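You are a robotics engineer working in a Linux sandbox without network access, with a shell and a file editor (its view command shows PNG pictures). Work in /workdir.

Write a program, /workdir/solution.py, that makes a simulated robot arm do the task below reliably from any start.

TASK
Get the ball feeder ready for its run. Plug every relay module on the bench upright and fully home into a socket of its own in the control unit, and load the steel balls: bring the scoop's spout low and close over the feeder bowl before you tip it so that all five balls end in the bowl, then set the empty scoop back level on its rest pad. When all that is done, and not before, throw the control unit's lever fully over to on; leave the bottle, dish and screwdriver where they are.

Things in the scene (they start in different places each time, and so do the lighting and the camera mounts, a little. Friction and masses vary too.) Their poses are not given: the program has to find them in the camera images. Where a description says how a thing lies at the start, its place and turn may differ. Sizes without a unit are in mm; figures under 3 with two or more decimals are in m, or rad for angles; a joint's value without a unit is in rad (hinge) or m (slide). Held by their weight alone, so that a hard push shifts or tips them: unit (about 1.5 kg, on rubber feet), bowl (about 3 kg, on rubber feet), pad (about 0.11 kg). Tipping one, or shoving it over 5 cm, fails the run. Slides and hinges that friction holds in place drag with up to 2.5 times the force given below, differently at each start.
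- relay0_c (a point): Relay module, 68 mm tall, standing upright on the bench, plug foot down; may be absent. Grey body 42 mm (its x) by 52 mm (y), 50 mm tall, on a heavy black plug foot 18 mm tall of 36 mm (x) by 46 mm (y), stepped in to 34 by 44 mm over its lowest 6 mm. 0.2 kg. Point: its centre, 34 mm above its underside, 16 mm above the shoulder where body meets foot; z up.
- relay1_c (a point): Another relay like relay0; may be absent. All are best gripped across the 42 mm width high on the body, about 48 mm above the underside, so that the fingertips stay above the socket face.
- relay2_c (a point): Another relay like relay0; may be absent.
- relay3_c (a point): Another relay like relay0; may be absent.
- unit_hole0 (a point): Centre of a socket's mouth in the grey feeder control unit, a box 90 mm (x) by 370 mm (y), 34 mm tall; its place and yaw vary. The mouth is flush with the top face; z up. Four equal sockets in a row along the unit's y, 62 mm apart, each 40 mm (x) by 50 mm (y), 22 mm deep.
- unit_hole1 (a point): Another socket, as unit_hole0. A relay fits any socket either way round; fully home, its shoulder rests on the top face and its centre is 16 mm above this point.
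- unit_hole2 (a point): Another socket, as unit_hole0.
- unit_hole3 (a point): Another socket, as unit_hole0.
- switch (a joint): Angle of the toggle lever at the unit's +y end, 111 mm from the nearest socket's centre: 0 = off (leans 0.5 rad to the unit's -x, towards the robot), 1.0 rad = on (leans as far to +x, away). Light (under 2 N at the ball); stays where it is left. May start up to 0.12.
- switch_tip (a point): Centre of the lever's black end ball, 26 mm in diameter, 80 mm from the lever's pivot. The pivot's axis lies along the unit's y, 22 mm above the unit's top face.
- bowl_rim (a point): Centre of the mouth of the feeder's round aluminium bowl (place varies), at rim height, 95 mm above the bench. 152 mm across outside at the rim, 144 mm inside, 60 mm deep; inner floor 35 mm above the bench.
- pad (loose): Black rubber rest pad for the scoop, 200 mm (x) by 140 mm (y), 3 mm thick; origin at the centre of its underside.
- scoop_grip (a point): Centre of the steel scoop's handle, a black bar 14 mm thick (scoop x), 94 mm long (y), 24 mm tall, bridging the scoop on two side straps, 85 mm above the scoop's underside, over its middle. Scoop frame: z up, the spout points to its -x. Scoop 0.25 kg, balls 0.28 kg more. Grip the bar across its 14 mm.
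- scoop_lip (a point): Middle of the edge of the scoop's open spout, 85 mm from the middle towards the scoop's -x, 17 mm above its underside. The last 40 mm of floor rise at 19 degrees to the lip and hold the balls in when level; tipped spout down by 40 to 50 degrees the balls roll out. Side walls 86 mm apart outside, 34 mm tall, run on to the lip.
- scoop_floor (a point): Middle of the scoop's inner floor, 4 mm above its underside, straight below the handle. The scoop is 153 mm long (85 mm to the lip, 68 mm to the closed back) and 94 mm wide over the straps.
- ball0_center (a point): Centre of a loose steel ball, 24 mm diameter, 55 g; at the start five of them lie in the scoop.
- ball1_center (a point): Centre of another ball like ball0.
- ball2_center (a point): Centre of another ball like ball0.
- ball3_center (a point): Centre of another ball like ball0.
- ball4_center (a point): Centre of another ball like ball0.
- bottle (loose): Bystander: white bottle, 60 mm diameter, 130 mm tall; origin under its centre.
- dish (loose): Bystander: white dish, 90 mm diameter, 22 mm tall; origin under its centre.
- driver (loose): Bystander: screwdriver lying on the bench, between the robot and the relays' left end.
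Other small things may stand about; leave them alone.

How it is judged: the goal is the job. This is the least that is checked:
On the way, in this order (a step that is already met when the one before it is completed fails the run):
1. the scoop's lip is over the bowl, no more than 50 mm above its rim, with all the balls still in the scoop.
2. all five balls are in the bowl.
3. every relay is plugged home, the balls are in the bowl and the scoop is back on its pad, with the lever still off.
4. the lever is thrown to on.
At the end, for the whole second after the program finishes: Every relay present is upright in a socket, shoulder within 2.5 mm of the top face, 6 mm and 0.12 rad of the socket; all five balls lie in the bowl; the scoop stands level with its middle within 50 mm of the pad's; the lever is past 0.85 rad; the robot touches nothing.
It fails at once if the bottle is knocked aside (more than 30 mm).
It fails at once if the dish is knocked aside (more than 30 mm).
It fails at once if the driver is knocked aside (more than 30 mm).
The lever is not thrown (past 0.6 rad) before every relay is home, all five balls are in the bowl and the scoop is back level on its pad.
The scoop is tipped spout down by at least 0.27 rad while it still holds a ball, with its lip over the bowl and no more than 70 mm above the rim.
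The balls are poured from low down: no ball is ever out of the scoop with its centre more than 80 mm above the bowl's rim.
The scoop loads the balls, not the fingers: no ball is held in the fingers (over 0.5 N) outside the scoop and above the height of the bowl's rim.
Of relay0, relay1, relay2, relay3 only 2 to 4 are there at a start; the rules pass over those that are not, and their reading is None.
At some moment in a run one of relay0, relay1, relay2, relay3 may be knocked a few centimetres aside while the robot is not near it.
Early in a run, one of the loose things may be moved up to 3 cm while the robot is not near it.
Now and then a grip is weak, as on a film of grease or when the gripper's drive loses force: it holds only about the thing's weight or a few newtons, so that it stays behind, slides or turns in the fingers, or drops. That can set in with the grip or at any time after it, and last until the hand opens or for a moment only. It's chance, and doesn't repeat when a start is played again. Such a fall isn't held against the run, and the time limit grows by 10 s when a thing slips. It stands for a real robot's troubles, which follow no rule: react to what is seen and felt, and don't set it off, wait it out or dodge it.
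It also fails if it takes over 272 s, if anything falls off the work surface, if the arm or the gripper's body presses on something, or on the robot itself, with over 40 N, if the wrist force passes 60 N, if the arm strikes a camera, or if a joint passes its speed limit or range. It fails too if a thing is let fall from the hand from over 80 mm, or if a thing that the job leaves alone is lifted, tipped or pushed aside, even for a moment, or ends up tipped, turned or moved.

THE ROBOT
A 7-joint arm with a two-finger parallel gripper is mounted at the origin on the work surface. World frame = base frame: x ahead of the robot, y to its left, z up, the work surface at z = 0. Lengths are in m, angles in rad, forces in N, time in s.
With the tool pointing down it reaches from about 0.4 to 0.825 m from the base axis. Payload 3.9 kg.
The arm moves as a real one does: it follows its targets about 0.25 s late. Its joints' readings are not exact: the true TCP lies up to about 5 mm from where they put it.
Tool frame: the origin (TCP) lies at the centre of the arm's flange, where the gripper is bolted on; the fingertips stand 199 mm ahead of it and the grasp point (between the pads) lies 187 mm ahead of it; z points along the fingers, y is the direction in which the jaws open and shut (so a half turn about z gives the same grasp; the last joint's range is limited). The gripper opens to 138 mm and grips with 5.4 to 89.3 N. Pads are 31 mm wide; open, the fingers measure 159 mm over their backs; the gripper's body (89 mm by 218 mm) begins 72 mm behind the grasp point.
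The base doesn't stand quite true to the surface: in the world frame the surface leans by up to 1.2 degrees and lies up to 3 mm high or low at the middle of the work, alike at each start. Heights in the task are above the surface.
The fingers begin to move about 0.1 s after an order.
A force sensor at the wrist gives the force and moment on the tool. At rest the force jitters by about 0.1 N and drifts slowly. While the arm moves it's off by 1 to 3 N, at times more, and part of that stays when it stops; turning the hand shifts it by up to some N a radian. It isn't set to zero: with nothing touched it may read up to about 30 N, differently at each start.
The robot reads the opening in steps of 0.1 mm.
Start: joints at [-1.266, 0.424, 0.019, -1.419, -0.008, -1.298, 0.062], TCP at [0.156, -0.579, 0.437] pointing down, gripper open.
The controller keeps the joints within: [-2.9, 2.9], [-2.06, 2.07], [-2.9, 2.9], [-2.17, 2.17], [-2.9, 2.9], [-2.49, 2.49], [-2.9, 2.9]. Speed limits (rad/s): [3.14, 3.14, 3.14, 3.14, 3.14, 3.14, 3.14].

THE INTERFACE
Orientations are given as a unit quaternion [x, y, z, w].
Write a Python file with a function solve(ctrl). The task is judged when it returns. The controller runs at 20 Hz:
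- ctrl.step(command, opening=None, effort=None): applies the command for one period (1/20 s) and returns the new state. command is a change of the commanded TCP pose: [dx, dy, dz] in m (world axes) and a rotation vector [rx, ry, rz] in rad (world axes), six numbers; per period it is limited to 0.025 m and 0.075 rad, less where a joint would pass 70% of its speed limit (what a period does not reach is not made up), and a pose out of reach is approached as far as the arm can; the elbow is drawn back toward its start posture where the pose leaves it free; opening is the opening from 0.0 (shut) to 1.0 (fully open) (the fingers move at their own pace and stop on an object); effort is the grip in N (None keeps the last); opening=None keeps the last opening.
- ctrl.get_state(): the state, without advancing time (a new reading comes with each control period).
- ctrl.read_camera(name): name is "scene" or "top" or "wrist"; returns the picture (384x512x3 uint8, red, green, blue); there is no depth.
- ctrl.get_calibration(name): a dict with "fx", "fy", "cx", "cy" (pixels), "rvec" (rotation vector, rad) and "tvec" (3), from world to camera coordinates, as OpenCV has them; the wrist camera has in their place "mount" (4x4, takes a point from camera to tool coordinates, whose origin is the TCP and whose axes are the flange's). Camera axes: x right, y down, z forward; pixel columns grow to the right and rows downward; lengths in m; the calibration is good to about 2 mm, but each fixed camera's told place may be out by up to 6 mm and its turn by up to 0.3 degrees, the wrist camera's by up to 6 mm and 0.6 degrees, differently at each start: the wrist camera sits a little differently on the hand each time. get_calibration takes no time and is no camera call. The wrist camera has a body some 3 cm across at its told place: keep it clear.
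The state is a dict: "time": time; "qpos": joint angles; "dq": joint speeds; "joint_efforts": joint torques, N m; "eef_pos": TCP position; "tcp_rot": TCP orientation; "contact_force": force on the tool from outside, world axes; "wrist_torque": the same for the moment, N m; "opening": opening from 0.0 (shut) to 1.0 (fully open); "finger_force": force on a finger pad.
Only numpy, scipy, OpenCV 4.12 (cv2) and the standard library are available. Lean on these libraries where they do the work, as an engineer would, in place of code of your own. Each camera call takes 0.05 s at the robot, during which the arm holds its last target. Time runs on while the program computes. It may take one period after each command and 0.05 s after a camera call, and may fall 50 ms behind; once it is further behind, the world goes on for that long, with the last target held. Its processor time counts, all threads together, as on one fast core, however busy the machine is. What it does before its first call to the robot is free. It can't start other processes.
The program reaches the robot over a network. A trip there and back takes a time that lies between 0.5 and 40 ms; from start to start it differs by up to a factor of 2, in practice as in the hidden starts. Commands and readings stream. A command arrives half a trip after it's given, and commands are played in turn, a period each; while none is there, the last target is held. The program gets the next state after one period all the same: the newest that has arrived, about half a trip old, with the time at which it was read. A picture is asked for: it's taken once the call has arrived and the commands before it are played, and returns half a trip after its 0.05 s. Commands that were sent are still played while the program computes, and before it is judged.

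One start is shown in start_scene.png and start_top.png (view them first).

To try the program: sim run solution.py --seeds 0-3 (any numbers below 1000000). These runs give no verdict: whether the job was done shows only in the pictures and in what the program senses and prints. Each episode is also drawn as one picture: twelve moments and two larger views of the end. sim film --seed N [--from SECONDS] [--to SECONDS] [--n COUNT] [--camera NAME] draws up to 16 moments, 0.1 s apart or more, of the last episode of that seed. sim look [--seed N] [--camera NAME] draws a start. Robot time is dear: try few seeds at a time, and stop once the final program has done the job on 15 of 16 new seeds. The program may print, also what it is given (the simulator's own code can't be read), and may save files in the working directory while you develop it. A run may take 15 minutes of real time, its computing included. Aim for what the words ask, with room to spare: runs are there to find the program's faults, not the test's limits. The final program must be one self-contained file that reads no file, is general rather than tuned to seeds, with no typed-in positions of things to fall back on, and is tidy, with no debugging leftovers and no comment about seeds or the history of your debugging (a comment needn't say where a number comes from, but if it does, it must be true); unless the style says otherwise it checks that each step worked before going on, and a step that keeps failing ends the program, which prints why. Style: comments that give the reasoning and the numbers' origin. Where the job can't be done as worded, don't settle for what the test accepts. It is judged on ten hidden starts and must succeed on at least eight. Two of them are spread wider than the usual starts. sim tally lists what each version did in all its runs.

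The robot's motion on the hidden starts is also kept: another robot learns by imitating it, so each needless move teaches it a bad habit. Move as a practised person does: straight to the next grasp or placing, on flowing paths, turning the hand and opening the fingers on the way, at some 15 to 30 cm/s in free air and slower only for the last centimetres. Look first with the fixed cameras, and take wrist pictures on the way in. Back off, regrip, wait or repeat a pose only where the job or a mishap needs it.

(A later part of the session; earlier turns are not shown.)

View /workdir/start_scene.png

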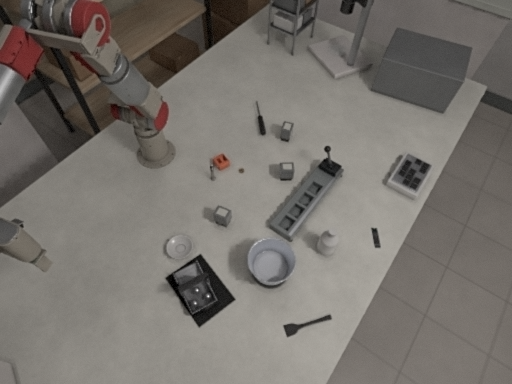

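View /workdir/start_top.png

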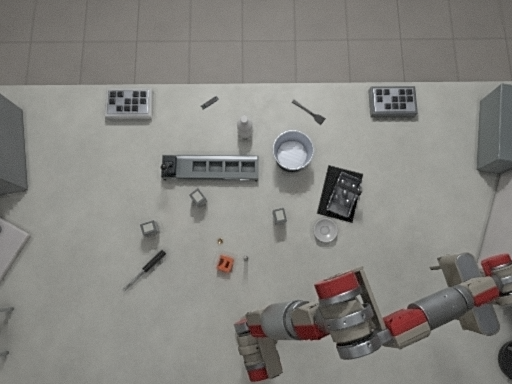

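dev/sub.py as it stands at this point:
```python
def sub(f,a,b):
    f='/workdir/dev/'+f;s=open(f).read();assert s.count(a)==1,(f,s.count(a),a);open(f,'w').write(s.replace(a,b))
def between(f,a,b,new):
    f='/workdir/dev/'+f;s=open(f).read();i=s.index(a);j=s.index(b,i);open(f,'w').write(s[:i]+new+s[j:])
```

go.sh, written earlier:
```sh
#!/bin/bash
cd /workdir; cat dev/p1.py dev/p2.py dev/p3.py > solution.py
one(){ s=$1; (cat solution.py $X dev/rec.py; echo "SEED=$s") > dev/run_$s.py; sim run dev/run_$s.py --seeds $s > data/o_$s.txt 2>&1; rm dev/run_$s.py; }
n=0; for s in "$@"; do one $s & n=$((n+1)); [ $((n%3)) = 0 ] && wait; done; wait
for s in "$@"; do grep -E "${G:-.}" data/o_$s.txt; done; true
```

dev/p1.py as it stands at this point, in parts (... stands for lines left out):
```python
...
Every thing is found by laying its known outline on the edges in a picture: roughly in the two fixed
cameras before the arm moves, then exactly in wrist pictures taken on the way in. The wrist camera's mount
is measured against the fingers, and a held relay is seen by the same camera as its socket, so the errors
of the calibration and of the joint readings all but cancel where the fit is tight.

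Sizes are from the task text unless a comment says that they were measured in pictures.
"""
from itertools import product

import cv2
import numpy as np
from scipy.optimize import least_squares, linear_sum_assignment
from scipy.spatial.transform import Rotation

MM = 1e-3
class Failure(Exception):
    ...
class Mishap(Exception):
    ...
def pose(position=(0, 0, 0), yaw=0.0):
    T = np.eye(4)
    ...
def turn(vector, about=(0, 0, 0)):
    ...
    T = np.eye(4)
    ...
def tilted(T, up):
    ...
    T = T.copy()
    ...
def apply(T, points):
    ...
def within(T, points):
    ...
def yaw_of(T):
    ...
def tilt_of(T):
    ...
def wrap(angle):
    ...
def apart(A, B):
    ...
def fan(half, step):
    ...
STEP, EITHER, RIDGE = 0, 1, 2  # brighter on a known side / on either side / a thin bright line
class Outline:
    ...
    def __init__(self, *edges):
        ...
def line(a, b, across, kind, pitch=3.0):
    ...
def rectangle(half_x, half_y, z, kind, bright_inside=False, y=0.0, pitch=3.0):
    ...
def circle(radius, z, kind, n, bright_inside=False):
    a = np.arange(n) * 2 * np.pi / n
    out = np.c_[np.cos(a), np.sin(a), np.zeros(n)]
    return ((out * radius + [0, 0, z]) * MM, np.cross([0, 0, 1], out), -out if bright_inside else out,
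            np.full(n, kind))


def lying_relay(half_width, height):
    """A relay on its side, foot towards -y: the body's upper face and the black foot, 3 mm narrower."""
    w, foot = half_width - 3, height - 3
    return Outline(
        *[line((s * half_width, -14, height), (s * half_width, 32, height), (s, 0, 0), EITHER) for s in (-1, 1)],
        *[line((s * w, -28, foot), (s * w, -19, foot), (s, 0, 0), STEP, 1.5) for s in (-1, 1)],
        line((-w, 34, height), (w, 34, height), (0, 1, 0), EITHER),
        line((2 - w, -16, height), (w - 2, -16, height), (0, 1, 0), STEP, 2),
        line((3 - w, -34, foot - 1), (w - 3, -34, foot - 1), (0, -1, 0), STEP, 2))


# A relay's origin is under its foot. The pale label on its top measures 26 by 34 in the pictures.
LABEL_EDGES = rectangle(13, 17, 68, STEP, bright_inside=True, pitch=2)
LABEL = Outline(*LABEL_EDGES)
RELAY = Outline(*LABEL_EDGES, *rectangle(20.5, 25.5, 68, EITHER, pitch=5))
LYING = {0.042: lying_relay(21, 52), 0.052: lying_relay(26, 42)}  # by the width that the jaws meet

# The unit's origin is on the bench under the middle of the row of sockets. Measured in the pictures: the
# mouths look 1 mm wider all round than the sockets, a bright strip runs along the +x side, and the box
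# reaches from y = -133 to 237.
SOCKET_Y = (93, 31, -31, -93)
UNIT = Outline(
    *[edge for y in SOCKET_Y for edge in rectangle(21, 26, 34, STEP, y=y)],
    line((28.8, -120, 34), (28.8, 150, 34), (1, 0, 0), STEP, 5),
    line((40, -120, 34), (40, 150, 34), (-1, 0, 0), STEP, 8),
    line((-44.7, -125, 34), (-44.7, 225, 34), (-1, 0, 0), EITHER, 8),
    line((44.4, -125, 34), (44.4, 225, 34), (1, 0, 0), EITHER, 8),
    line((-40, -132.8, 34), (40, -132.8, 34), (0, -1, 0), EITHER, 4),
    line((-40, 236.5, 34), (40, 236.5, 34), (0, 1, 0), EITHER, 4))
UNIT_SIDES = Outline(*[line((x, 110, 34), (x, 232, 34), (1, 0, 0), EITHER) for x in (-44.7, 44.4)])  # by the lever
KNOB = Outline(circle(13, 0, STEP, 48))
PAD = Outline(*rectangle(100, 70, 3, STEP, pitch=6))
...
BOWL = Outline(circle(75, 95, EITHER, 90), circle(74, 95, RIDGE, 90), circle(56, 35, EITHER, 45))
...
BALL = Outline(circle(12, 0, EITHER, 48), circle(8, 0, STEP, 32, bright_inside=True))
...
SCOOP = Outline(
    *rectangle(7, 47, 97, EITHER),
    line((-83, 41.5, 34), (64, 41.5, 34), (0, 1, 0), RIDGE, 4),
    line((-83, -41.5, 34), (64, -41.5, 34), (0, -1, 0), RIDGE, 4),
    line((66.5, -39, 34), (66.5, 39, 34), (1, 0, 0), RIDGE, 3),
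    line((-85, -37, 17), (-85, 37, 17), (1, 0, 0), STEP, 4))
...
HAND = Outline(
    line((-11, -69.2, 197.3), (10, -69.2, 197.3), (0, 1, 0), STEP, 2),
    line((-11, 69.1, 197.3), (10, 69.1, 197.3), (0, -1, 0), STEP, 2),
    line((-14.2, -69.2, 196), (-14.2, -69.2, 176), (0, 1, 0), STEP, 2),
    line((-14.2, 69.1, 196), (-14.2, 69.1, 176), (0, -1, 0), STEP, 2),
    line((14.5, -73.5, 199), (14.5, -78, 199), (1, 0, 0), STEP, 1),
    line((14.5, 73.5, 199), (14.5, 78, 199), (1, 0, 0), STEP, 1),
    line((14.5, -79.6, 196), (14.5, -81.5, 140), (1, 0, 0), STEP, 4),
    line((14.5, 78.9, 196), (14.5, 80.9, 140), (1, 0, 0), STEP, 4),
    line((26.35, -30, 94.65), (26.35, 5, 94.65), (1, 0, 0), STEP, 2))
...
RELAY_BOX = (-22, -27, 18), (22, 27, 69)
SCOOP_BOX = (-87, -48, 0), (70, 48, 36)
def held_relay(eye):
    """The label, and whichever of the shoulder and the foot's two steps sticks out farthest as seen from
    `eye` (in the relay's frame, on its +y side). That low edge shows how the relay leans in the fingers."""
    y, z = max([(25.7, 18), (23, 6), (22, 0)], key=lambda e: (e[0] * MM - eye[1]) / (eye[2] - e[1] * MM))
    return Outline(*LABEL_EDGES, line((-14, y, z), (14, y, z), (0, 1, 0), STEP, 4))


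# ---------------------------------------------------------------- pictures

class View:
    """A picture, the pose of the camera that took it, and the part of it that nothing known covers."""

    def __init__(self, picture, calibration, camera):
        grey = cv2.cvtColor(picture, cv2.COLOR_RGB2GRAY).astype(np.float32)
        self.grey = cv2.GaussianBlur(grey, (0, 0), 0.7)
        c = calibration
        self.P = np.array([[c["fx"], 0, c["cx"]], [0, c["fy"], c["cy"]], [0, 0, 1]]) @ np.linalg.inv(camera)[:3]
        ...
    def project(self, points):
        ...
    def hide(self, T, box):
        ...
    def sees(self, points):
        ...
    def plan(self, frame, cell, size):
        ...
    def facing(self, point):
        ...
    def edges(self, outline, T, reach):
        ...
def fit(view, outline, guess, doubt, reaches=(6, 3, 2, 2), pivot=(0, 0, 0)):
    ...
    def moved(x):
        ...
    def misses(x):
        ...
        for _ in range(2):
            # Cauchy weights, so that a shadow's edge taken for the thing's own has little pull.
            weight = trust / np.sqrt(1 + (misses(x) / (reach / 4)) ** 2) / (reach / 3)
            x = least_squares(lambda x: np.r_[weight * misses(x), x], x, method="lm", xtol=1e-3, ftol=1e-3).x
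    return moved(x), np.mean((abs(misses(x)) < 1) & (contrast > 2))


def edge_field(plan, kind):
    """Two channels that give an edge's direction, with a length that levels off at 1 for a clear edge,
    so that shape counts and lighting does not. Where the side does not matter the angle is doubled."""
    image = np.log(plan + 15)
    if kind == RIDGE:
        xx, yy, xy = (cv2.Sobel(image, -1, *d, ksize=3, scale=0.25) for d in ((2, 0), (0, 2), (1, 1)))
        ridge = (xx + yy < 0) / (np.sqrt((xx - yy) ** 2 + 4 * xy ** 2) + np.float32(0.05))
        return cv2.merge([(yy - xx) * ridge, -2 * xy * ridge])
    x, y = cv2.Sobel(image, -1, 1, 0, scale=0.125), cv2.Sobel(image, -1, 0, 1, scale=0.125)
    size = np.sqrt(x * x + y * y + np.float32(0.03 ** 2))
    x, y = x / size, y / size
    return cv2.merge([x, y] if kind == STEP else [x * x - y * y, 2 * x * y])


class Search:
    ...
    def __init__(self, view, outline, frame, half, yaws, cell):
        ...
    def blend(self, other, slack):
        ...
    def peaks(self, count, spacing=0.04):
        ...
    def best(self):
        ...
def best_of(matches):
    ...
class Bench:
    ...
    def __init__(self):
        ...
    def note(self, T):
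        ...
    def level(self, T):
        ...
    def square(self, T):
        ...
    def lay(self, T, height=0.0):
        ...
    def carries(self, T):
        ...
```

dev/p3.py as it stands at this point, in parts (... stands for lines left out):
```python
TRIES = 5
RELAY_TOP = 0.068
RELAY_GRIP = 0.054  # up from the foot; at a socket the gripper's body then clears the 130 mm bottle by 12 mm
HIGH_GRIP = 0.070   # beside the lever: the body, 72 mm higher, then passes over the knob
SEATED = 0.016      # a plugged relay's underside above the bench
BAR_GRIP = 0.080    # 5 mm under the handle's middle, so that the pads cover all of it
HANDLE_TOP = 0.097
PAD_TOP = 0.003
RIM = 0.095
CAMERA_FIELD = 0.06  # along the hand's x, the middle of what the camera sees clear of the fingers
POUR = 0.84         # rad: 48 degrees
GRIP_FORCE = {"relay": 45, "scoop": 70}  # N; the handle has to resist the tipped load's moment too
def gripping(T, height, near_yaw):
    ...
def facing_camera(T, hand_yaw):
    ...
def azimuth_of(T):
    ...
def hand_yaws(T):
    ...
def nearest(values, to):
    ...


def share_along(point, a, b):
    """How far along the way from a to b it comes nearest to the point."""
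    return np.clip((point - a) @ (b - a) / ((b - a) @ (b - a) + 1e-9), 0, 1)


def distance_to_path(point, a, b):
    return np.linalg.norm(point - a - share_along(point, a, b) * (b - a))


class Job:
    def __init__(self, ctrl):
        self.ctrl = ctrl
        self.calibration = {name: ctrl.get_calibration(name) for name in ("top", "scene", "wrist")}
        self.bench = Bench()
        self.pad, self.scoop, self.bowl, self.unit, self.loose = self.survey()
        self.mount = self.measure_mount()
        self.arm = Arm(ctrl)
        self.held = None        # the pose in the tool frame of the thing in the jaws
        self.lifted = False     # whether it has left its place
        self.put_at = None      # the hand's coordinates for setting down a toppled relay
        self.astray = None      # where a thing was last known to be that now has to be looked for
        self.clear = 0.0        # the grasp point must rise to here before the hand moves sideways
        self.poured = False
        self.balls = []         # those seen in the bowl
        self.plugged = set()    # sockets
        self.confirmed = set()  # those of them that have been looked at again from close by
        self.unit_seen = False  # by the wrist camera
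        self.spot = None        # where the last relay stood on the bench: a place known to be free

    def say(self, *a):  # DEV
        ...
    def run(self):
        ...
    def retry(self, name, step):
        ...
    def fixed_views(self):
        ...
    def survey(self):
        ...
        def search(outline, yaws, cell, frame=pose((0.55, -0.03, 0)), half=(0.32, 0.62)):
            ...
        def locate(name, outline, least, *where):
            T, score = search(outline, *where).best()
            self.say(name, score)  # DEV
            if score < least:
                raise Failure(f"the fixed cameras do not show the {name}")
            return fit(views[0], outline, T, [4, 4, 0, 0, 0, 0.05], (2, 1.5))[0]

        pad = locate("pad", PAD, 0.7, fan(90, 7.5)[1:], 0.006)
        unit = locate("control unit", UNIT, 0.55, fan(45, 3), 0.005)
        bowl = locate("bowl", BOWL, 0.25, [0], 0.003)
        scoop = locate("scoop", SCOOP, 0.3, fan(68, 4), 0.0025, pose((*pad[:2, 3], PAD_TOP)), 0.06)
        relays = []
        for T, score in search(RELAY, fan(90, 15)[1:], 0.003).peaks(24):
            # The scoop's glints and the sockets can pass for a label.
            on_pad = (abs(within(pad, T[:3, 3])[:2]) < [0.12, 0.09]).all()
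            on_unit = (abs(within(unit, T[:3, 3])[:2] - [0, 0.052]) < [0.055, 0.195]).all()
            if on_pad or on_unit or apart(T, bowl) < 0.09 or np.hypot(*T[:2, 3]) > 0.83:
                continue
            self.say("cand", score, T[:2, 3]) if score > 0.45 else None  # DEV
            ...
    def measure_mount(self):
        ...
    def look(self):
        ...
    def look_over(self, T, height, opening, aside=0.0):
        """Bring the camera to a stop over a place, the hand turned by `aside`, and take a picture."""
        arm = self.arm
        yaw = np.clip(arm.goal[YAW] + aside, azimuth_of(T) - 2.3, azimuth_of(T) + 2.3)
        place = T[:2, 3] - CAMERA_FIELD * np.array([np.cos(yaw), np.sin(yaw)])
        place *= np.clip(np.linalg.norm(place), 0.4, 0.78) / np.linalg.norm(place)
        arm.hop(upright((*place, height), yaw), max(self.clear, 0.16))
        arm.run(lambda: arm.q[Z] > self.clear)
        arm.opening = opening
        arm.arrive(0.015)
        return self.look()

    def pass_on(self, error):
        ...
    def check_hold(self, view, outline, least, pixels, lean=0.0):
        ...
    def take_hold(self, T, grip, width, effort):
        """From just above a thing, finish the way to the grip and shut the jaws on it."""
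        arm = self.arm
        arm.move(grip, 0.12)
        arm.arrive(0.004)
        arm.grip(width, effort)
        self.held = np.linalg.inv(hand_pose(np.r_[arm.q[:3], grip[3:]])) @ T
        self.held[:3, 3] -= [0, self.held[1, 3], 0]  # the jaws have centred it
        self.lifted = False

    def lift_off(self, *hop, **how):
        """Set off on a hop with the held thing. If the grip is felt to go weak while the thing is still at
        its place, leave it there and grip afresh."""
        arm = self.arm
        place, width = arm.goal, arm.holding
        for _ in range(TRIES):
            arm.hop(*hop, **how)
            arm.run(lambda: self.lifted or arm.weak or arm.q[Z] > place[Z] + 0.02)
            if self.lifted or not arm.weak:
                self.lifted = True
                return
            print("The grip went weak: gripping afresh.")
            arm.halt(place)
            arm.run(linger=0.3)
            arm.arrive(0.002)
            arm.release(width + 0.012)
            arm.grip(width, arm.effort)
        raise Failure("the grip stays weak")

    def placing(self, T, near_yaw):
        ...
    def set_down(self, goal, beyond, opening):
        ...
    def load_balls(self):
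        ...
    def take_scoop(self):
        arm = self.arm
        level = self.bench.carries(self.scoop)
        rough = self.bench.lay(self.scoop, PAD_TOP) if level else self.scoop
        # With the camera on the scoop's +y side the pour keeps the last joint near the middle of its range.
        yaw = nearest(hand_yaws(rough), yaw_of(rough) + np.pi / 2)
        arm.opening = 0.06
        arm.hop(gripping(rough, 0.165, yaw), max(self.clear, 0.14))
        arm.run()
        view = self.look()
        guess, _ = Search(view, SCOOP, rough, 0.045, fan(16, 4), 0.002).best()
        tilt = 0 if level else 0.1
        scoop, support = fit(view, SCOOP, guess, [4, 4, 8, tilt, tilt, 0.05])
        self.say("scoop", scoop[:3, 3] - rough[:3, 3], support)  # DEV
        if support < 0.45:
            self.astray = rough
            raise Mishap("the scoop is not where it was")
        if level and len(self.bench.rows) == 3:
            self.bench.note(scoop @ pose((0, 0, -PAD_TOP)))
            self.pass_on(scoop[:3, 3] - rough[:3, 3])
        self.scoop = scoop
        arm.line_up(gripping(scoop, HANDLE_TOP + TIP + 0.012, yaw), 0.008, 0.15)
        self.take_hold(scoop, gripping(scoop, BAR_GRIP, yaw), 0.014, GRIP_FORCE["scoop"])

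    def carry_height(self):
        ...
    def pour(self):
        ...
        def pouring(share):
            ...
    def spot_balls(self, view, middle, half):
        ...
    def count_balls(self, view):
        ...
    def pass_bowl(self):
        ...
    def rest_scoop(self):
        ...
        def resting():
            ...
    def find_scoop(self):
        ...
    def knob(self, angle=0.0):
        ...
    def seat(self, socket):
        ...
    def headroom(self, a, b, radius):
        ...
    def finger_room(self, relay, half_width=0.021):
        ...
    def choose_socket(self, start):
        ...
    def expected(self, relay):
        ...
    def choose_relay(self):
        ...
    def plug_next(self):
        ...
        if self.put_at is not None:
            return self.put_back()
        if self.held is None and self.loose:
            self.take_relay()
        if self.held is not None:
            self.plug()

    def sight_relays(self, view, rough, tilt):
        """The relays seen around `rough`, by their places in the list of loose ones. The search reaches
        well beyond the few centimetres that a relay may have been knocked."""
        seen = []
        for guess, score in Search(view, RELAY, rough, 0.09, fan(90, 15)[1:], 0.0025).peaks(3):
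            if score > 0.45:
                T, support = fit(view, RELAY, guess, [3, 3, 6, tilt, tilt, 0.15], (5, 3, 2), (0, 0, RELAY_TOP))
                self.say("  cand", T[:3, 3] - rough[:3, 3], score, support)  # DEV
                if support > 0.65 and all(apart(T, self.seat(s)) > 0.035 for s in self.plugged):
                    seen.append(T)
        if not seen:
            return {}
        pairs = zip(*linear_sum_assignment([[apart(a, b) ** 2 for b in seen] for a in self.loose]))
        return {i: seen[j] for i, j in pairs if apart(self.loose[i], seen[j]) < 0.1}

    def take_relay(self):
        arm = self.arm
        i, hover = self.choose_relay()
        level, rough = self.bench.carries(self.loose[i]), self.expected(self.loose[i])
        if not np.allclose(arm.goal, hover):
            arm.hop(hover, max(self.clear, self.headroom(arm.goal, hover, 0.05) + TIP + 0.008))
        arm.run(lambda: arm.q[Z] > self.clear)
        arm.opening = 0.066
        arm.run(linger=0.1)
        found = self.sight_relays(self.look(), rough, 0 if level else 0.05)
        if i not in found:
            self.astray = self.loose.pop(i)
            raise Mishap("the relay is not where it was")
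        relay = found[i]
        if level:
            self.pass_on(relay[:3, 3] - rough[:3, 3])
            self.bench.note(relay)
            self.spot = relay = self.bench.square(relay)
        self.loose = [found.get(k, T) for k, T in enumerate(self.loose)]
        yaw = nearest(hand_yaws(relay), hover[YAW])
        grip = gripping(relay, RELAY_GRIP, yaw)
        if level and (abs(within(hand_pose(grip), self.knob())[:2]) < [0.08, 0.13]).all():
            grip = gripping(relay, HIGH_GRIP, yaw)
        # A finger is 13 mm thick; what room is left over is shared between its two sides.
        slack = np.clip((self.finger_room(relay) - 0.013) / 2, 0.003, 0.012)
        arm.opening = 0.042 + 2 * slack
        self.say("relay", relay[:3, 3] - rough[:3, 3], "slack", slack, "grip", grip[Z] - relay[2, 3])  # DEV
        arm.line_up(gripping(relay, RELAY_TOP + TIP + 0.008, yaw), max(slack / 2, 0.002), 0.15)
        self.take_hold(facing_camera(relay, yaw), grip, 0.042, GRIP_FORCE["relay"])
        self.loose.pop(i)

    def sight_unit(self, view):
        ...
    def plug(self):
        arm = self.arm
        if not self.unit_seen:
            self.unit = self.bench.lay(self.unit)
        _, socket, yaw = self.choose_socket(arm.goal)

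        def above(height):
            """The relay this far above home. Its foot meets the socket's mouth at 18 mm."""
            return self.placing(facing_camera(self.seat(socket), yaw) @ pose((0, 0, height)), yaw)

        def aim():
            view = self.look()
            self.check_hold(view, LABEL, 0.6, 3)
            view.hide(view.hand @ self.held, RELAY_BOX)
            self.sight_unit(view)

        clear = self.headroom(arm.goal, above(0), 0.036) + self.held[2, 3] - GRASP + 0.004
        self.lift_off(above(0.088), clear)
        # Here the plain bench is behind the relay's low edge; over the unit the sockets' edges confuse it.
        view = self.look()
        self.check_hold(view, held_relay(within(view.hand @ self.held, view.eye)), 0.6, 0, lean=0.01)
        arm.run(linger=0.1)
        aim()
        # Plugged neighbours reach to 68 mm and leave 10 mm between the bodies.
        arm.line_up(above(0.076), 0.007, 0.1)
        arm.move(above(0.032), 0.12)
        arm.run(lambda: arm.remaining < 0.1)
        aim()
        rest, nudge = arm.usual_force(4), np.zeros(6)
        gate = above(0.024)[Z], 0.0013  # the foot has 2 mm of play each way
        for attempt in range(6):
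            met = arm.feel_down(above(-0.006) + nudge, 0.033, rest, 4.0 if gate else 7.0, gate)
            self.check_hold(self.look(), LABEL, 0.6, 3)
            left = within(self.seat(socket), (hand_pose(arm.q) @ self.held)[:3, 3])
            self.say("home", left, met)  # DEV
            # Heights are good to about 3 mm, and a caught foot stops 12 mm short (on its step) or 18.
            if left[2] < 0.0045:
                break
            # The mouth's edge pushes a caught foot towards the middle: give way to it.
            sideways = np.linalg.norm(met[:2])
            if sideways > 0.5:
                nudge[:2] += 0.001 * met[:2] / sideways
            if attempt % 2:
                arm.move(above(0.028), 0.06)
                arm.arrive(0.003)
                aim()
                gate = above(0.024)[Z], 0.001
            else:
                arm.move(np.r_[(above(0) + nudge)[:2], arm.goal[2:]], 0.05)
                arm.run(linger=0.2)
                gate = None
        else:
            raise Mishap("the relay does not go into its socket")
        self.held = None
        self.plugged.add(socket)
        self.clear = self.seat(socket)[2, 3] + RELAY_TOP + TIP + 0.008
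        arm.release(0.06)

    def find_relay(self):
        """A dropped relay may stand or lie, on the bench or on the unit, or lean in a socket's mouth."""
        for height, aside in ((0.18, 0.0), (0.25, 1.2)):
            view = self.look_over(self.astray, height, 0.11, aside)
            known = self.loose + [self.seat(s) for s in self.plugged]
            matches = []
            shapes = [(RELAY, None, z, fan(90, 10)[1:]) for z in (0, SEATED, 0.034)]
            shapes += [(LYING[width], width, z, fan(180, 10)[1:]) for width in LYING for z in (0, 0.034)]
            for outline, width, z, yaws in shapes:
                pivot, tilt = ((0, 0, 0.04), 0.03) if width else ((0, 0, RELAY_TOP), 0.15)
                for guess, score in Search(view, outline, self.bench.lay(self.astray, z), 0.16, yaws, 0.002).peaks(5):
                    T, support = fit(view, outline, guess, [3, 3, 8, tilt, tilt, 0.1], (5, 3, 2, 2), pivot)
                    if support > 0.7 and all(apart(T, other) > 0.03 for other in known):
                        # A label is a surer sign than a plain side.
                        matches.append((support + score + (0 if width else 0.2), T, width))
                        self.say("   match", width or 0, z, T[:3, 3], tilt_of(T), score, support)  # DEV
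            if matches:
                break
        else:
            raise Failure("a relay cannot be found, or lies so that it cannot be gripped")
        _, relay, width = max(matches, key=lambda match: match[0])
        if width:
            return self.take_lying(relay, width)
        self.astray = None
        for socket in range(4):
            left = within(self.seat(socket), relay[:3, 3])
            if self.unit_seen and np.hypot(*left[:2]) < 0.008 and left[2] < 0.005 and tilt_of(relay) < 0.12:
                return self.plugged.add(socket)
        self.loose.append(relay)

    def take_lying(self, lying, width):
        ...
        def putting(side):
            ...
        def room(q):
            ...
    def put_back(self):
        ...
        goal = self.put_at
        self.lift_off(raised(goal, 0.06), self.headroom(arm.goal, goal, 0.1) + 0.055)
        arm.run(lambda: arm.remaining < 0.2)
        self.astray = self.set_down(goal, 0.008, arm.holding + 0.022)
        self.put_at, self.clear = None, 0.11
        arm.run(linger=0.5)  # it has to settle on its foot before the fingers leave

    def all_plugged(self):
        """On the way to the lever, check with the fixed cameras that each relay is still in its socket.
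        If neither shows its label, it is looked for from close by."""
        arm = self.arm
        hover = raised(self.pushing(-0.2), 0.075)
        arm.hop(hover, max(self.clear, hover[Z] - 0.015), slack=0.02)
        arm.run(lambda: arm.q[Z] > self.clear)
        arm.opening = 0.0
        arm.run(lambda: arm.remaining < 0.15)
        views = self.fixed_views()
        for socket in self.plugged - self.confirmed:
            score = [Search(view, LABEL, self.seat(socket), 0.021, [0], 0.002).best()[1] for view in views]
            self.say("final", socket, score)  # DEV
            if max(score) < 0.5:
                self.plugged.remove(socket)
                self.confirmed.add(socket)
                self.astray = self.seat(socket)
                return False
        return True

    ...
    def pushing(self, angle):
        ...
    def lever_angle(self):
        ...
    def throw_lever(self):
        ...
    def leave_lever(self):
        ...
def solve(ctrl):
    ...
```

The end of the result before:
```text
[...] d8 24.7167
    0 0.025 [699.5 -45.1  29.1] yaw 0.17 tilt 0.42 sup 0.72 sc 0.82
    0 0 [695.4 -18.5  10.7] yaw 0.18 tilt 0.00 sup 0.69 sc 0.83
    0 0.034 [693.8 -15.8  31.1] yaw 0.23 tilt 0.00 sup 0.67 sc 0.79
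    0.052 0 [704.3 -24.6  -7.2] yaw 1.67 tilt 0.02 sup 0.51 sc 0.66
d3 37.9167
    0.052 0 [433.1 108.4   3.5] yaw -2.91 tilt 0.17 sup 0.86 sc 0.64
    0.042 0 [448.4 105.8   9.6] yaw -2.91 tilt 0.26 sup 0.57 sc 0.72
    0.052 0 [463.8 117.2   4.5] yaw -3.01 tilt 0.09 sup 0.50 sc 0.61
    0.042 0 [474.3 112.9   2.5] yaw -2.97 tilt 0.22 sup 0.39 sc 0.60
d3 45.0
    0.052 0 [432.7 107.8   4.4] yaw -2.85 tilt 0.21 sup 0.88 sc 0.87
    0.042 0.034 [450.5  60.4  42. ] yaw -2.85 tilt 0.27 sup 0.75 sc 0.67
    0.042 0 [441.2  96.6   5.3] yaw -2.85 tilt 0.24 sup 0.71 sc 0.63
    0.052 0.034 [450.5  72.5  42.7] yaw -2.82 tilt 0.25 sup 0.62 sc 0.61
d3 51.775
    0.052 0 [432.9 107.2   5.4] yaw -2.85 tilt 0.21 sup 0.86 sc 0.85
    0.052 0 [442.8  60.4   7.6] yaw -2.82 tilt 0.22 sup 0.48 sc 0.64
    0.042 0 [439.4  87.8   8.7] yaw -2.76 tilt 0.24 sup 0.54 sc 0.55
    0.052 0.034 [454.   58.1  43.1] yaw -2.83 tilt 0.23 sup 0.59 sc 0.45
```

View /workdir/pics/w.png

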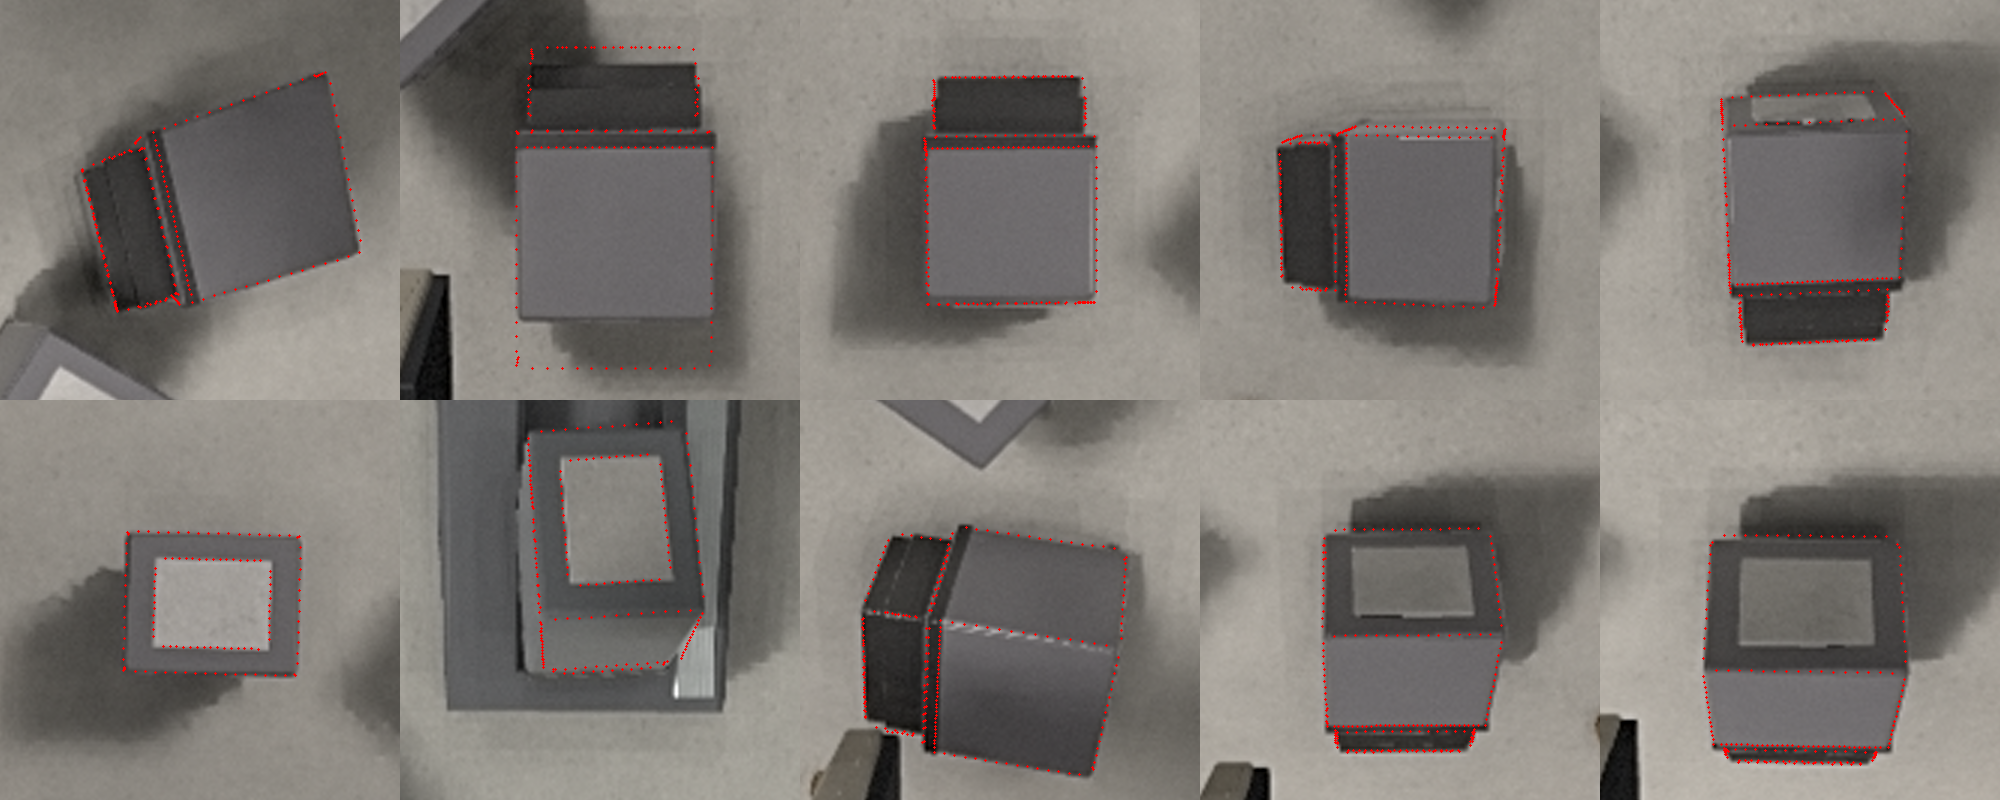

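```bash
cd /workdir/dev; python3 - <<'E'
from sub import *
between('p1.py','def lying_relay','# A relay\'s origin','''def lying_relay(width):
    """A toppled relay from above, foot towards -y, about the middle of the body's upper face."""
    w, z = width / 2, 98.5 - width
    return Outline(
        *[line((s * w, -19, z), (s * w, 23, z), (s, 0, 0), EITHER) for s in (-1, 1)],
        *[line((s * (w - 3), -37, z - 10), (s * (w - 3), -28, z - 10), (s, 0, 0), STEP, 1.5) for s in (-1, 1)],
        line((3 - w, 24.5, z + 5), (w - 3, 24.5, z + 5), (0, 1, 0), EITHER),
        line((2 - w, -21, z - 5), (w - 2, -21, z - 5), (0, 1, 0), STEP, 1.5),
        line((6 - w, -41, z - 13), (w - 6, -41, z - 13), (0, -1, 0), STEP, 2))


def laid(width):
    """A toppled relay's own frame in the frame of that outline. Its heavy foot, 4 mm narrower at 18 mm from
    the shoulder, sinks to the bench, which lifts its top by 0.22 rad."""
    return (pose((0, 0, 0.0985 - width)) @ turn((0.22 - np.pi / 2, 0, 0)) @ pose((0, 0.047 - width / 2, -0.043))
            @ pose(yaw=np.pi / 2 * (width > 0.047)))


''')
sub('p1.py',"LYING = {0.042: lying_relay(21, 52), 0.052: lying_relay(26, 42)}","LYING = {0.042: lying_relay(42), 0.052: lying_relay(52)}")
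sub('p1.py','''

# ---------------------------------------------------------------- pictures
''','''

def whole_relay(eye):
    """All the edges of a relay that can be seen from `eye` (in its frame), however it stands or lies. The
    foot's black reaches 3.5 mm up the body in the pictures."""
    boxes = np.array([[(-20.6, -25.6, 18), (20.6, 25.6, 68)], [(-17.5, -22.5, 0), (17.5, 22.5, 18)]])
    edges = LABEL_EDGES + [(points, along, np.tile([0.0, 0, 1], (len(kind), 1)), kind)
                           for points, along, _, kind in rectangle(20.6, 25.6, 21.5, STEP, pitch=1.5)]
    for box in boxes:
        for a, b in combinations(np.array(list(product(*box.T))), 2):
            if (a != b).sum() == 1:
                edges.append(line(a + 2 * (a != b), b - 2 * (a != b), np.roll(a != b, 1), EITHER))
    columns = [np.concatenate(c) for c in zip(*edges)]
    points, visible = columns[0], True
    for box in boxes:
        # A ray passes through a box if it is between each pair of its faces at the same time.
        crossings = ((box + [[0.5], [-0.5]])[:, None] * MM - points) / (eye - points)
        visible &= crossings.max(0).min(1) < np.maximum(crossings.min(0).max(1), 0)
    return Outline([c[visible] for c in columns])


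# ---------------------------------------------------------------- pictures
''')
sub('p1.py','from itertools import product','from itertools import combinations, product')
sub('p1.py','def edge_field','''def fit_relay(view, T, doubt):
    """Fit a relay that may lean or lie. Which edges are in sight depends on the pose, hence two rounds."""
    for reaches in ((6, 4, 2), (3, 2)):
        T, support = fit(view, whole_relay(within(T, view.eye)), T, doubt, reaches, (0, 0, 0.06))
    return T, support


def edge_field''')

sub('p3.py','def distance_to_path','''def on_unit(unit, T, margin):
    """Whether T is over the unit's box, widened by the margin."""
    return (abs(within(unit, T[:3, 3])[:2] - [0, 0.052]) < np.add([0.045, 0.185], margin)).all()


def distance_to_path''')
between('p3.py','            on_unit = (abs','            self.say("cand"','''            if on_pad or on_unit(unit, T, 0.01) or apart(T, bowl) < 0.09 or np.hypot(*T[:2, 3]) > 0.83:
                continue
''')
sub('p3.py','''        arm.arrive(0.015)
        return self.look()''','''        arm.arrive(0.004)
        return self.look()''')
between('p3.py','            arm.run(lambda: self.lifted or arm.weak','        raise Failure("the grip stays','''            arm.run(lambda: self.lifted or arm.weak or arm.q[Z] > place[Z] + 0.003)
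            if self.lifted or not arm.weak:
                self.lifted = True
                return
            print("The grip went weak: gripping afresh.")
            # The hand coasts upwards. Let go before it comes back, or it could press the thing down.
            arm.halt(place)
            arm.release(width + 0.012)
            arm.run(linger=0.3)
            arm.arrive(0.002)
            arm.grip(width, arm.effort)
''')
between('p3.py','    def sight_relays','                self.say("  cand"','''    def sight_relays(self, view, rough, level):
        """The relays seen around `rough`, by their places in the list of loose ones. The search reaches
        well beyond the few centimetres that a relay may have been knocked."""
        seen = []
        for guess, score in Search(view, RELAY, rough, 0.09, fan(90, 15)[1:], 0.0025).peaks(3 if level else 1):
            if score > 0.45:
                T, support = (fit(view, RELAY, guess, [3, 3, 6, 0, 0, 0.15], (5, 3, 2)) if level else
                              fit_relay(view, guess, [3, 3, 6, 0.1, 0.1, 0.15]))
''')
sub('p3.py','''        found = self.sight_relays(self.look(), rough, 0 if level else 0.05)
''','''        found = self.sight_relays(self.look(), rough, level)
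        self.spot = rough if level else self.spot
''')
sub('p3.py','if support > 0.65 and all(apart(T, self.seat(s))','if support > (0.65 if level else 0.5) and all(apart(T, self.seat(s))')
sub('p3.py','for attempt in range(6):','for attempt in range(4):')
sub('p3.py','''        else:
            raise Mishap("the relay does not go into its socket")''','''        else:
            # Most likely it sits askew in the fingers. Stood on the bench it squares itself.
            self.put_at = self.placing(facing_camera(self.spot, yaw), yaw)
            raise Mishap("the relay does not go into its socket")''')
between('p3.py','    def find_relay','    def all_plugged','''    def dropped_relays(self, view):
        """The (merit, pose, width if it lies) of what may be a relay that is not accounted for. It may stand or
        lie, on the bench or on the unit, where it may also lean in a socket's mouth."""
        known = self.loose + [self.seat(s) for s in self.plugged]
        for width, z in [(None, 0), (None, 0.025), *product(LYING, (0, 0.034))]:
            outline, yaws = (LYING[width], fan(180, 10)) if width else (RELAY, fan(90, 10))
            for guess, score in Search(view, outline, self.bench.lay(self.astray, z), 0.16, yaws[1:], 0.002).peaks(4):
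                if score < 0.45 or on_unit(self.unit, guess, 0.01) != (z > 0):
                    continue
                if width:
                    # The body's side is almost square, so try the foot at each of its edges.
                    T, support = best_of(fit_relay(view, guess @ pose(yaw=yaw) @ laid(width), [3, 3, 3] + [0.05] * 3)
                                         for yaw in fan(180, 90)[1:])
                else:
                    T, support = fit_relay(view, guess, [3, 3, 7, 0.2, 0.2, 0.1] if z else [3, 3, 2, 0, 0, 0.1])
                self.say("   match", width or 0, z, T[:3, 3], tilt_of(T), score, support)  # DEV
                middle = T @ pose((0, 0, 0.034))
                if support > 0.6 and all(apart(middle, other) > 0.03 for other in known):
                    yield support + score, T, width

    def find_relay(self):
        for height, aside in ((0.18, 0.0), (0.18, 1.2), (0.27, -2.0)):
            matches = list(self.dropped_relays(self.look_over(self.astray, height, 0.11, aside)))
            if matches:
                break
        else:
            raise Failure("a relay cannot be found, or lies so that it cannot be gripped")
        _, relay, width = max(matches, key=lambda match: match[0])
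        if width:
            return self.take_lying(relay, width)
        self.astray = None
        for socket in range(4):
            left = within(self.seat(socket), relay[:3, 3])
            if self.unit_seen and np.hypot(*left[:2]) < 0.008 and left[2] < 0.005 and tilt_of(relay) < 0.12:
                return self.plugged.add(socket)
        self.loose.append(relay)

    def take_lying(self, relay, width):
        """Pick up a toppled relay near its top, to stand it at the place it came from. Leaning the hand by 48
        degrees brings it within 30 of upright, and its heavy foot does the rest."""
        arm = self.arm
        self.astray = relay

        def hand(height):
            lying = relay @ np.linalg.inv(laid(width))
            at = self.bench.square(pose(apply(relay, [0, 0, 0.052]), yaw_of(lying)))
            return gripping(at, height, nearest(hand_yaws(at), arm.goal[YAW]))

        arm.hop(hand(0.085), max(self.clear, self.headroom(arm.goal, hand(0), 0.05) + TIP + 0.008))
        arm.opening = width + 0.02
        arm.arrive(0.005)
        seen, support = fit_relay(self.look(), relay, [2, 2, 2] + [0.03] * 3)
        self.say("lying", within(relay, seen[:3, 3]), support)  # DEV
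        if support > 0.6:
            relay = seen
        arm.line_up(hand(0.05), 0.005, 0.1)
        self.take_hold(relay, hand(0), width, GRIP_FORCE["relay"])
        self.astray = None

        def putting(side):
            """On the foot's edge, across the line to the base, where the arm can lean either way."""
            standing = self.bench.lay(pose(self.spot[:3, 3], azimuth_of(self.spot) + (side - 1) * np.pi / 2))
            leaning = standing @ turn((np.radians(-30), 0, 0), np.array([0, 0.043 - width / 2, 0]))
            return self.placing(leaning @ pose(yaw=np.pi / 2 * (width > 0.047)), azimuth_of(self.spot))

        def room(q):
            body = hand_pose(q)[:2, 3]
            return min(np.linalg.norm(body - at[:2])
                       for at in [self.knob(), self.bowl[:3, 3]] + [T[:3, 3] for T in self.loose])

        self.put_at = max((putting(side) for side in (-1, 1)), key=room)

    def put_back(self):
        arm = self.arm
        goal = self.put_at
        self.lift_off(raised(goal, 0.06), self.headroom(arm.goal, goal, 0.1) + HIGH_GRIP + 0.005)
        arm.run(lambda: arm.remaining < 0.2)
        self.set_down(goal, 0.01, arm.holding + 0.022)
        self.astray, self.put_at, self.clear = self.spot, None, 0.11
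        arm.run(linger=0.5)  # it has to settle on its foot before the fingers leave

''')
sub('p3.py','if level and len(self.bench.rows) == 3:','if level and not self.scoop_seen:')
sub('p3.py','''        self.scoop = scoop
        arm.line_up''','''        self.scoop, self.scoop_seen = scoop, True
        arm.line_up''')
sub('p3.py','''        self.unit_seen = False  # by the wrist camera
''','''        self.scoop_seen = self.unit_seen = False  # by the wrist camera
''')
E
cat > drops.py <<'E'

DROPS={1:[(2,0.25)],3:[(2,1.1)],4:[(2,1.7)],8:[(2,2.9)],9:[(1,0.3)],10:[(1,9.3)],11:[(1,11.0)]}
E
cd ..; X="dev/drops.py dev/drop.py" G="seed|peaks|INDUCED|match|found|lying|home|set |lever|Plug|Load|Throw|Stop|rror|slid|balls|weak|ready|line" dev/go.sh 1 3 4; sim tally | tail -4
```

```text
seed 1: ran (51.9 s, 4.09 s of it while the program computed)
  peaks (forces smoothed over 0.04 s; joint_speed as a share of its limit): {'wrist_N': 59.11, 'joint_speed': 0.5}
    13.78 slid in hand [ 0.0014  0.0003 -0.0244] 0.3966 0.2869
    15.38 set [-0.0005  0.0004  0.0002] [-0.5996  0.7907  4.3675]
    17.20 balls 4.0
    19.18 balls 5.0
    INDUCED DROP at 22.60 [0.417 0.094 0.244]
    The grip went weak: gripping afresh.
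    Plugging a relay: the hand ran into something.
    24.48    match 0.0 0.0 [0.4035 0.0936 0.0012] 0.0131 0.8815 0.809
    24.58    match 0.0 0.025 [0.518  0.1081 0.0383] 0.1257 0.4982 0.5812
    24.58    match 0.0 0.025 [0.5248 0.0594 0.0379] 0.1322 0.4872 0.5737
    25.09    match 0.042 0.0 [0.4307 0.1137 0.0302] 1.2901 0.7481 0.6667
    25.61    match 0.042 0.034 [ 0.5503 -0.019   0.0491] 1.2818 0.7427 0.2841
    25.71    match 0.042 0.034 [0.5459 0.0274 0.0535] 1.3869 0.6664 0.4586
    26.23    match 0.052 0.0 [0.4257 0.107  0.0037] 1.2871 0.5947 0.6
    26.74    match 0.052 0.034 [0.5078 0.0106 0.0582] 1.3601 0.6695 0.4891
    26.84    match 0.052 0.034 [0.5131 0.0887 0.057 ] 1.3635 0.6048 0.4781
    26.93    match 0.052 0.034 [0.474  0.0972 0.0551] 1.2596 0.5705 0.5105
    34.57 home [-0.0001  0.0001 -0.0038] [-0.15   -0.6214  4.3729]
    43.86 home [-0.      0.0003 -0.0013] [0.0131 0.4977 7.5813]
    45.88 lever -0.0211 0.5275
    50.51 lever 1.0016 0.8225
    The feeder is ready.
seed 1 drawn, picture: /workdir/pics/film_56_1.png
seed 3: ran (88.96 s, 6.22 s of it while the program computed)
  peaks (forces smoothed over 0.04 s; joint_speed as a share of its limit): {'wrist_N': 25.4, 'joint_speed': 0.54}
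    15.47 set [-0.0006  0.0002  0.0002] [-1.1135  0.5206  6.2001]
    17.19 balls 4.0
    18.86 balls 5.0
    The grip went weak: gripping afresh.
    The grip went weak: gripping afresh.
    27.75 home [0.0003 0.0003 0.0158] [-0.1433 -0.1181  5.6313]
    28.57 home [0.0003 0.0003 0.0159] [-2.5933 -0.1638 18.018 ]
    30.66 home [0.0006 0.0005 0.0152] [-0.0403  0.4711  7.3871]
    31.48 home [0.0004 0.0006 0.0153] [-0.4875  0.4996 17.8026]
    Plugging a relay: the relay does not go into its socket.
    36.35 set [ 0.0002  0.0002 -0.0001] [ 1.1549 -0.0529  7.1725]
    38.57    match 0.0 0.0 [0.43   0.1153 0.0073] 0.0179 0.9626 0.8025
    38.57    match 0.0 0.0 [0.5417 0.1536 0.0058] 0.0179 0.5152 0.5668
    38.57    match 0.0 0.0 [0.2844 0.1103 0.0047] 0.0179 0.4851 0.2689
    39.16    match 0.042 0.0 [0.3904 0.1306 0.0449] 1.5564 0.6773 0.669
    39.25    match 0.042 0.0 [0.5179 0.1652 0.0213] 1.3294 0.5485 0.5357
    39.33    match 0.042 0.0 [0.3041 0.1063 0.0214] 1.1738 0.5455 0.514
    39.42    match 0.042 0.0 [0.5289 0.1481 0.0241] 1.4332 0.5349 0.354
    40.30    match 0.052 0.0 [0.4588 0.0976 0.0189] 1.394 0.7092 0.6186
    40.38    match 0.052 0.0 [0.4829 0.1335 0.0195] 1.3093 0.6089 0.3471
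    40.46    match 0.052 0.0 [0.2781 0.1564 0.0189] 1.3748 0.5293 0.4302
    40.54    match 0.052 0.0 [0.5883 0.1362 0.0267] 1.4006 0.5178 0.6054
    48.40 home [-0.0001  0.0002 -0.0023] [0.2039 0.2241 4.0773]
    56.25 home [-0.0001  0.0001 -0.0019] [-0.4069 -0.4354  4.4329]
    Plugging a relay: the relay is not where it was.
    59.67    match 0.0 0.0 [0.3852 0.3206 0.0045] 0.0178 0.9054 0.9442
    59.67    match 0.0 0.0 [0.4518 0.3536 0.0036] 0.0178 0.8537 0.9242
    60.23    match 0.042 0.0 [0.4214 0.2997 0.0402] 1.2971 0.7191 0.6471
    60.33    match 0.042 0.0 [0.4716 0.3249 0.0291] 1.3364 0.6577 0.4982
    60.40    match 0.042 0.0 [0.3448 0.241  0.0331] 1.4253 0.5304 0.3846
    60.48    match 0.042 0.0 [0.302  0.3094 0.026 ] 1.3515 0.4581 0.3095
    61.37    match 0.052 0.0 [0.4195 0.3052 0.0255] 1.3474 0.7672 0.6389
    61.44    match 0.052 0.0 [0.3446 0.2419 0.0278] 1.4249 0.5759 0.3287
    61.53    match 0.052 0.0 [0.4115 0.3358 0.0388] 1.3853 0.5312 0.3755
    61.62    match 0.052 0.0 [0.2904 0.3005 0.0333] 1.4819 0.4829 0.3074
    70.38 home [-0.0001  0.0002 -0.0016] [ 0.3213 -0.4335  5.0949]
    81.07 home [-0.0002  0.0002 -0.003 ] [-0.6811  0.8439  5.1077]
    83.33 lever 0.065 0.9361
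    87.55 lever 0.9863 0.957
    The feeder is ready.
seed 3 drawn, picture: /workdir/pics/film_58_3.png
seed 4: ran (65.13 s, 3.62 s of it while the program computed)
  peaks (forces smoothed over 0.04 s; joint_speed as a share of its limit): {'wrist_N': 13.85, 'joint_speed': 0.37}
    16.20 set [-0.0007  0.0003  0.0001] [-1.4686  0.7579  6.5892]
    17.88 balls 5.0
    INDUCED DROP at 22.12 [ 0.59  -0.091  0.347]
    Plugging a relay: it slipped out of the fingers.
    23.96    match 0.0 0.0 [ 4.432e-01 -1.704e-01  2.000e-04] 0.017 0.4719 0.4043
    24.07    match 0.0 0.025 [ 0.5902 -0.0798  0.0227] 0.1212 0.8528 0.7472
    24.07    match 0.0 0.025 [ 0.6004 -0.0295  0.0342] 0.0672 0.4824 0.4388
    24.57    match 0.042 0.0 [ 0.6234 -0.0715  0.0322] 1.3973 0.5136 0.7656
    24.67    match 0.042 0.0 [ 0.4247 -0.1167  0.0263] 1.4083 0.5088 0.4348
    25.16    match 0.042 0.034 [ 0.5684 -0.0277  0.0701] 1.393 0.6507 0.6137
    25.26    match 0.042 0.034 [ 0.5956 -0.1189  0.0643] 1.4358 0.6298 0.5564
    25.73    match 0.052 0.0 [ 0.6243 -0.0894  0.0206] 1.4026 0.5492 0.7333
    26.23    match 0.052 0.034 [ 0.5579 -0.0743  0.048 ] 1.4335 0.6596 0.6116
    26.31    match 0.052 0.034 [ 0.6042 -0.0644  0.0647] 1.3024 0.6453 0.5591
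    32.37 home [0.0001 0.0003 0.0087] [-0.7202  0.153   7.3616]
    33.95 home [0.0018 0.0008 0.0061] [-1.1763  0.2705  8.903 ]
    36.76 home [-0.0008  0.0011  0.0048] [-0.2689  0.3777  7.1887]
    38.49 home [-0.0002  0.0005 -0.0017] [-4.5796  1.6033  8.6169]
    47.40 home [-0.0003  0.0003 -0.0028] [-0.5427  0.512   5.1444]
    57.02 home [-0.0002  0.0003 -0.0021] [-0.0597  0.1553  4.9981]
    58.81 lever 0.0868 0.8051
    63.74 lever 0.9825 0.7637
    The feeder is ready.
seed 4 drawn, picture: /workdir/pics/film_57_4.png
version 32, dev/run_1.py: 1 runs, on seeds 1; peak wrist force 59 N, highest fall 56 mm, largest shift of a thing to be left alone 0 mm
version 33, dev/run_4.py: 1 runs, on seeds 4; peak wrist force 14 N, highest fall 58 mm, largest shift of a thing to be left alone 0 mm
version 34, dev/run_3.py: 1 runs, on seeds 3; peak wrist force 25 N, highest fall 34 mm, largest shift of a thing to be left alone 0 mm
The program as it stands hasn't run.
```

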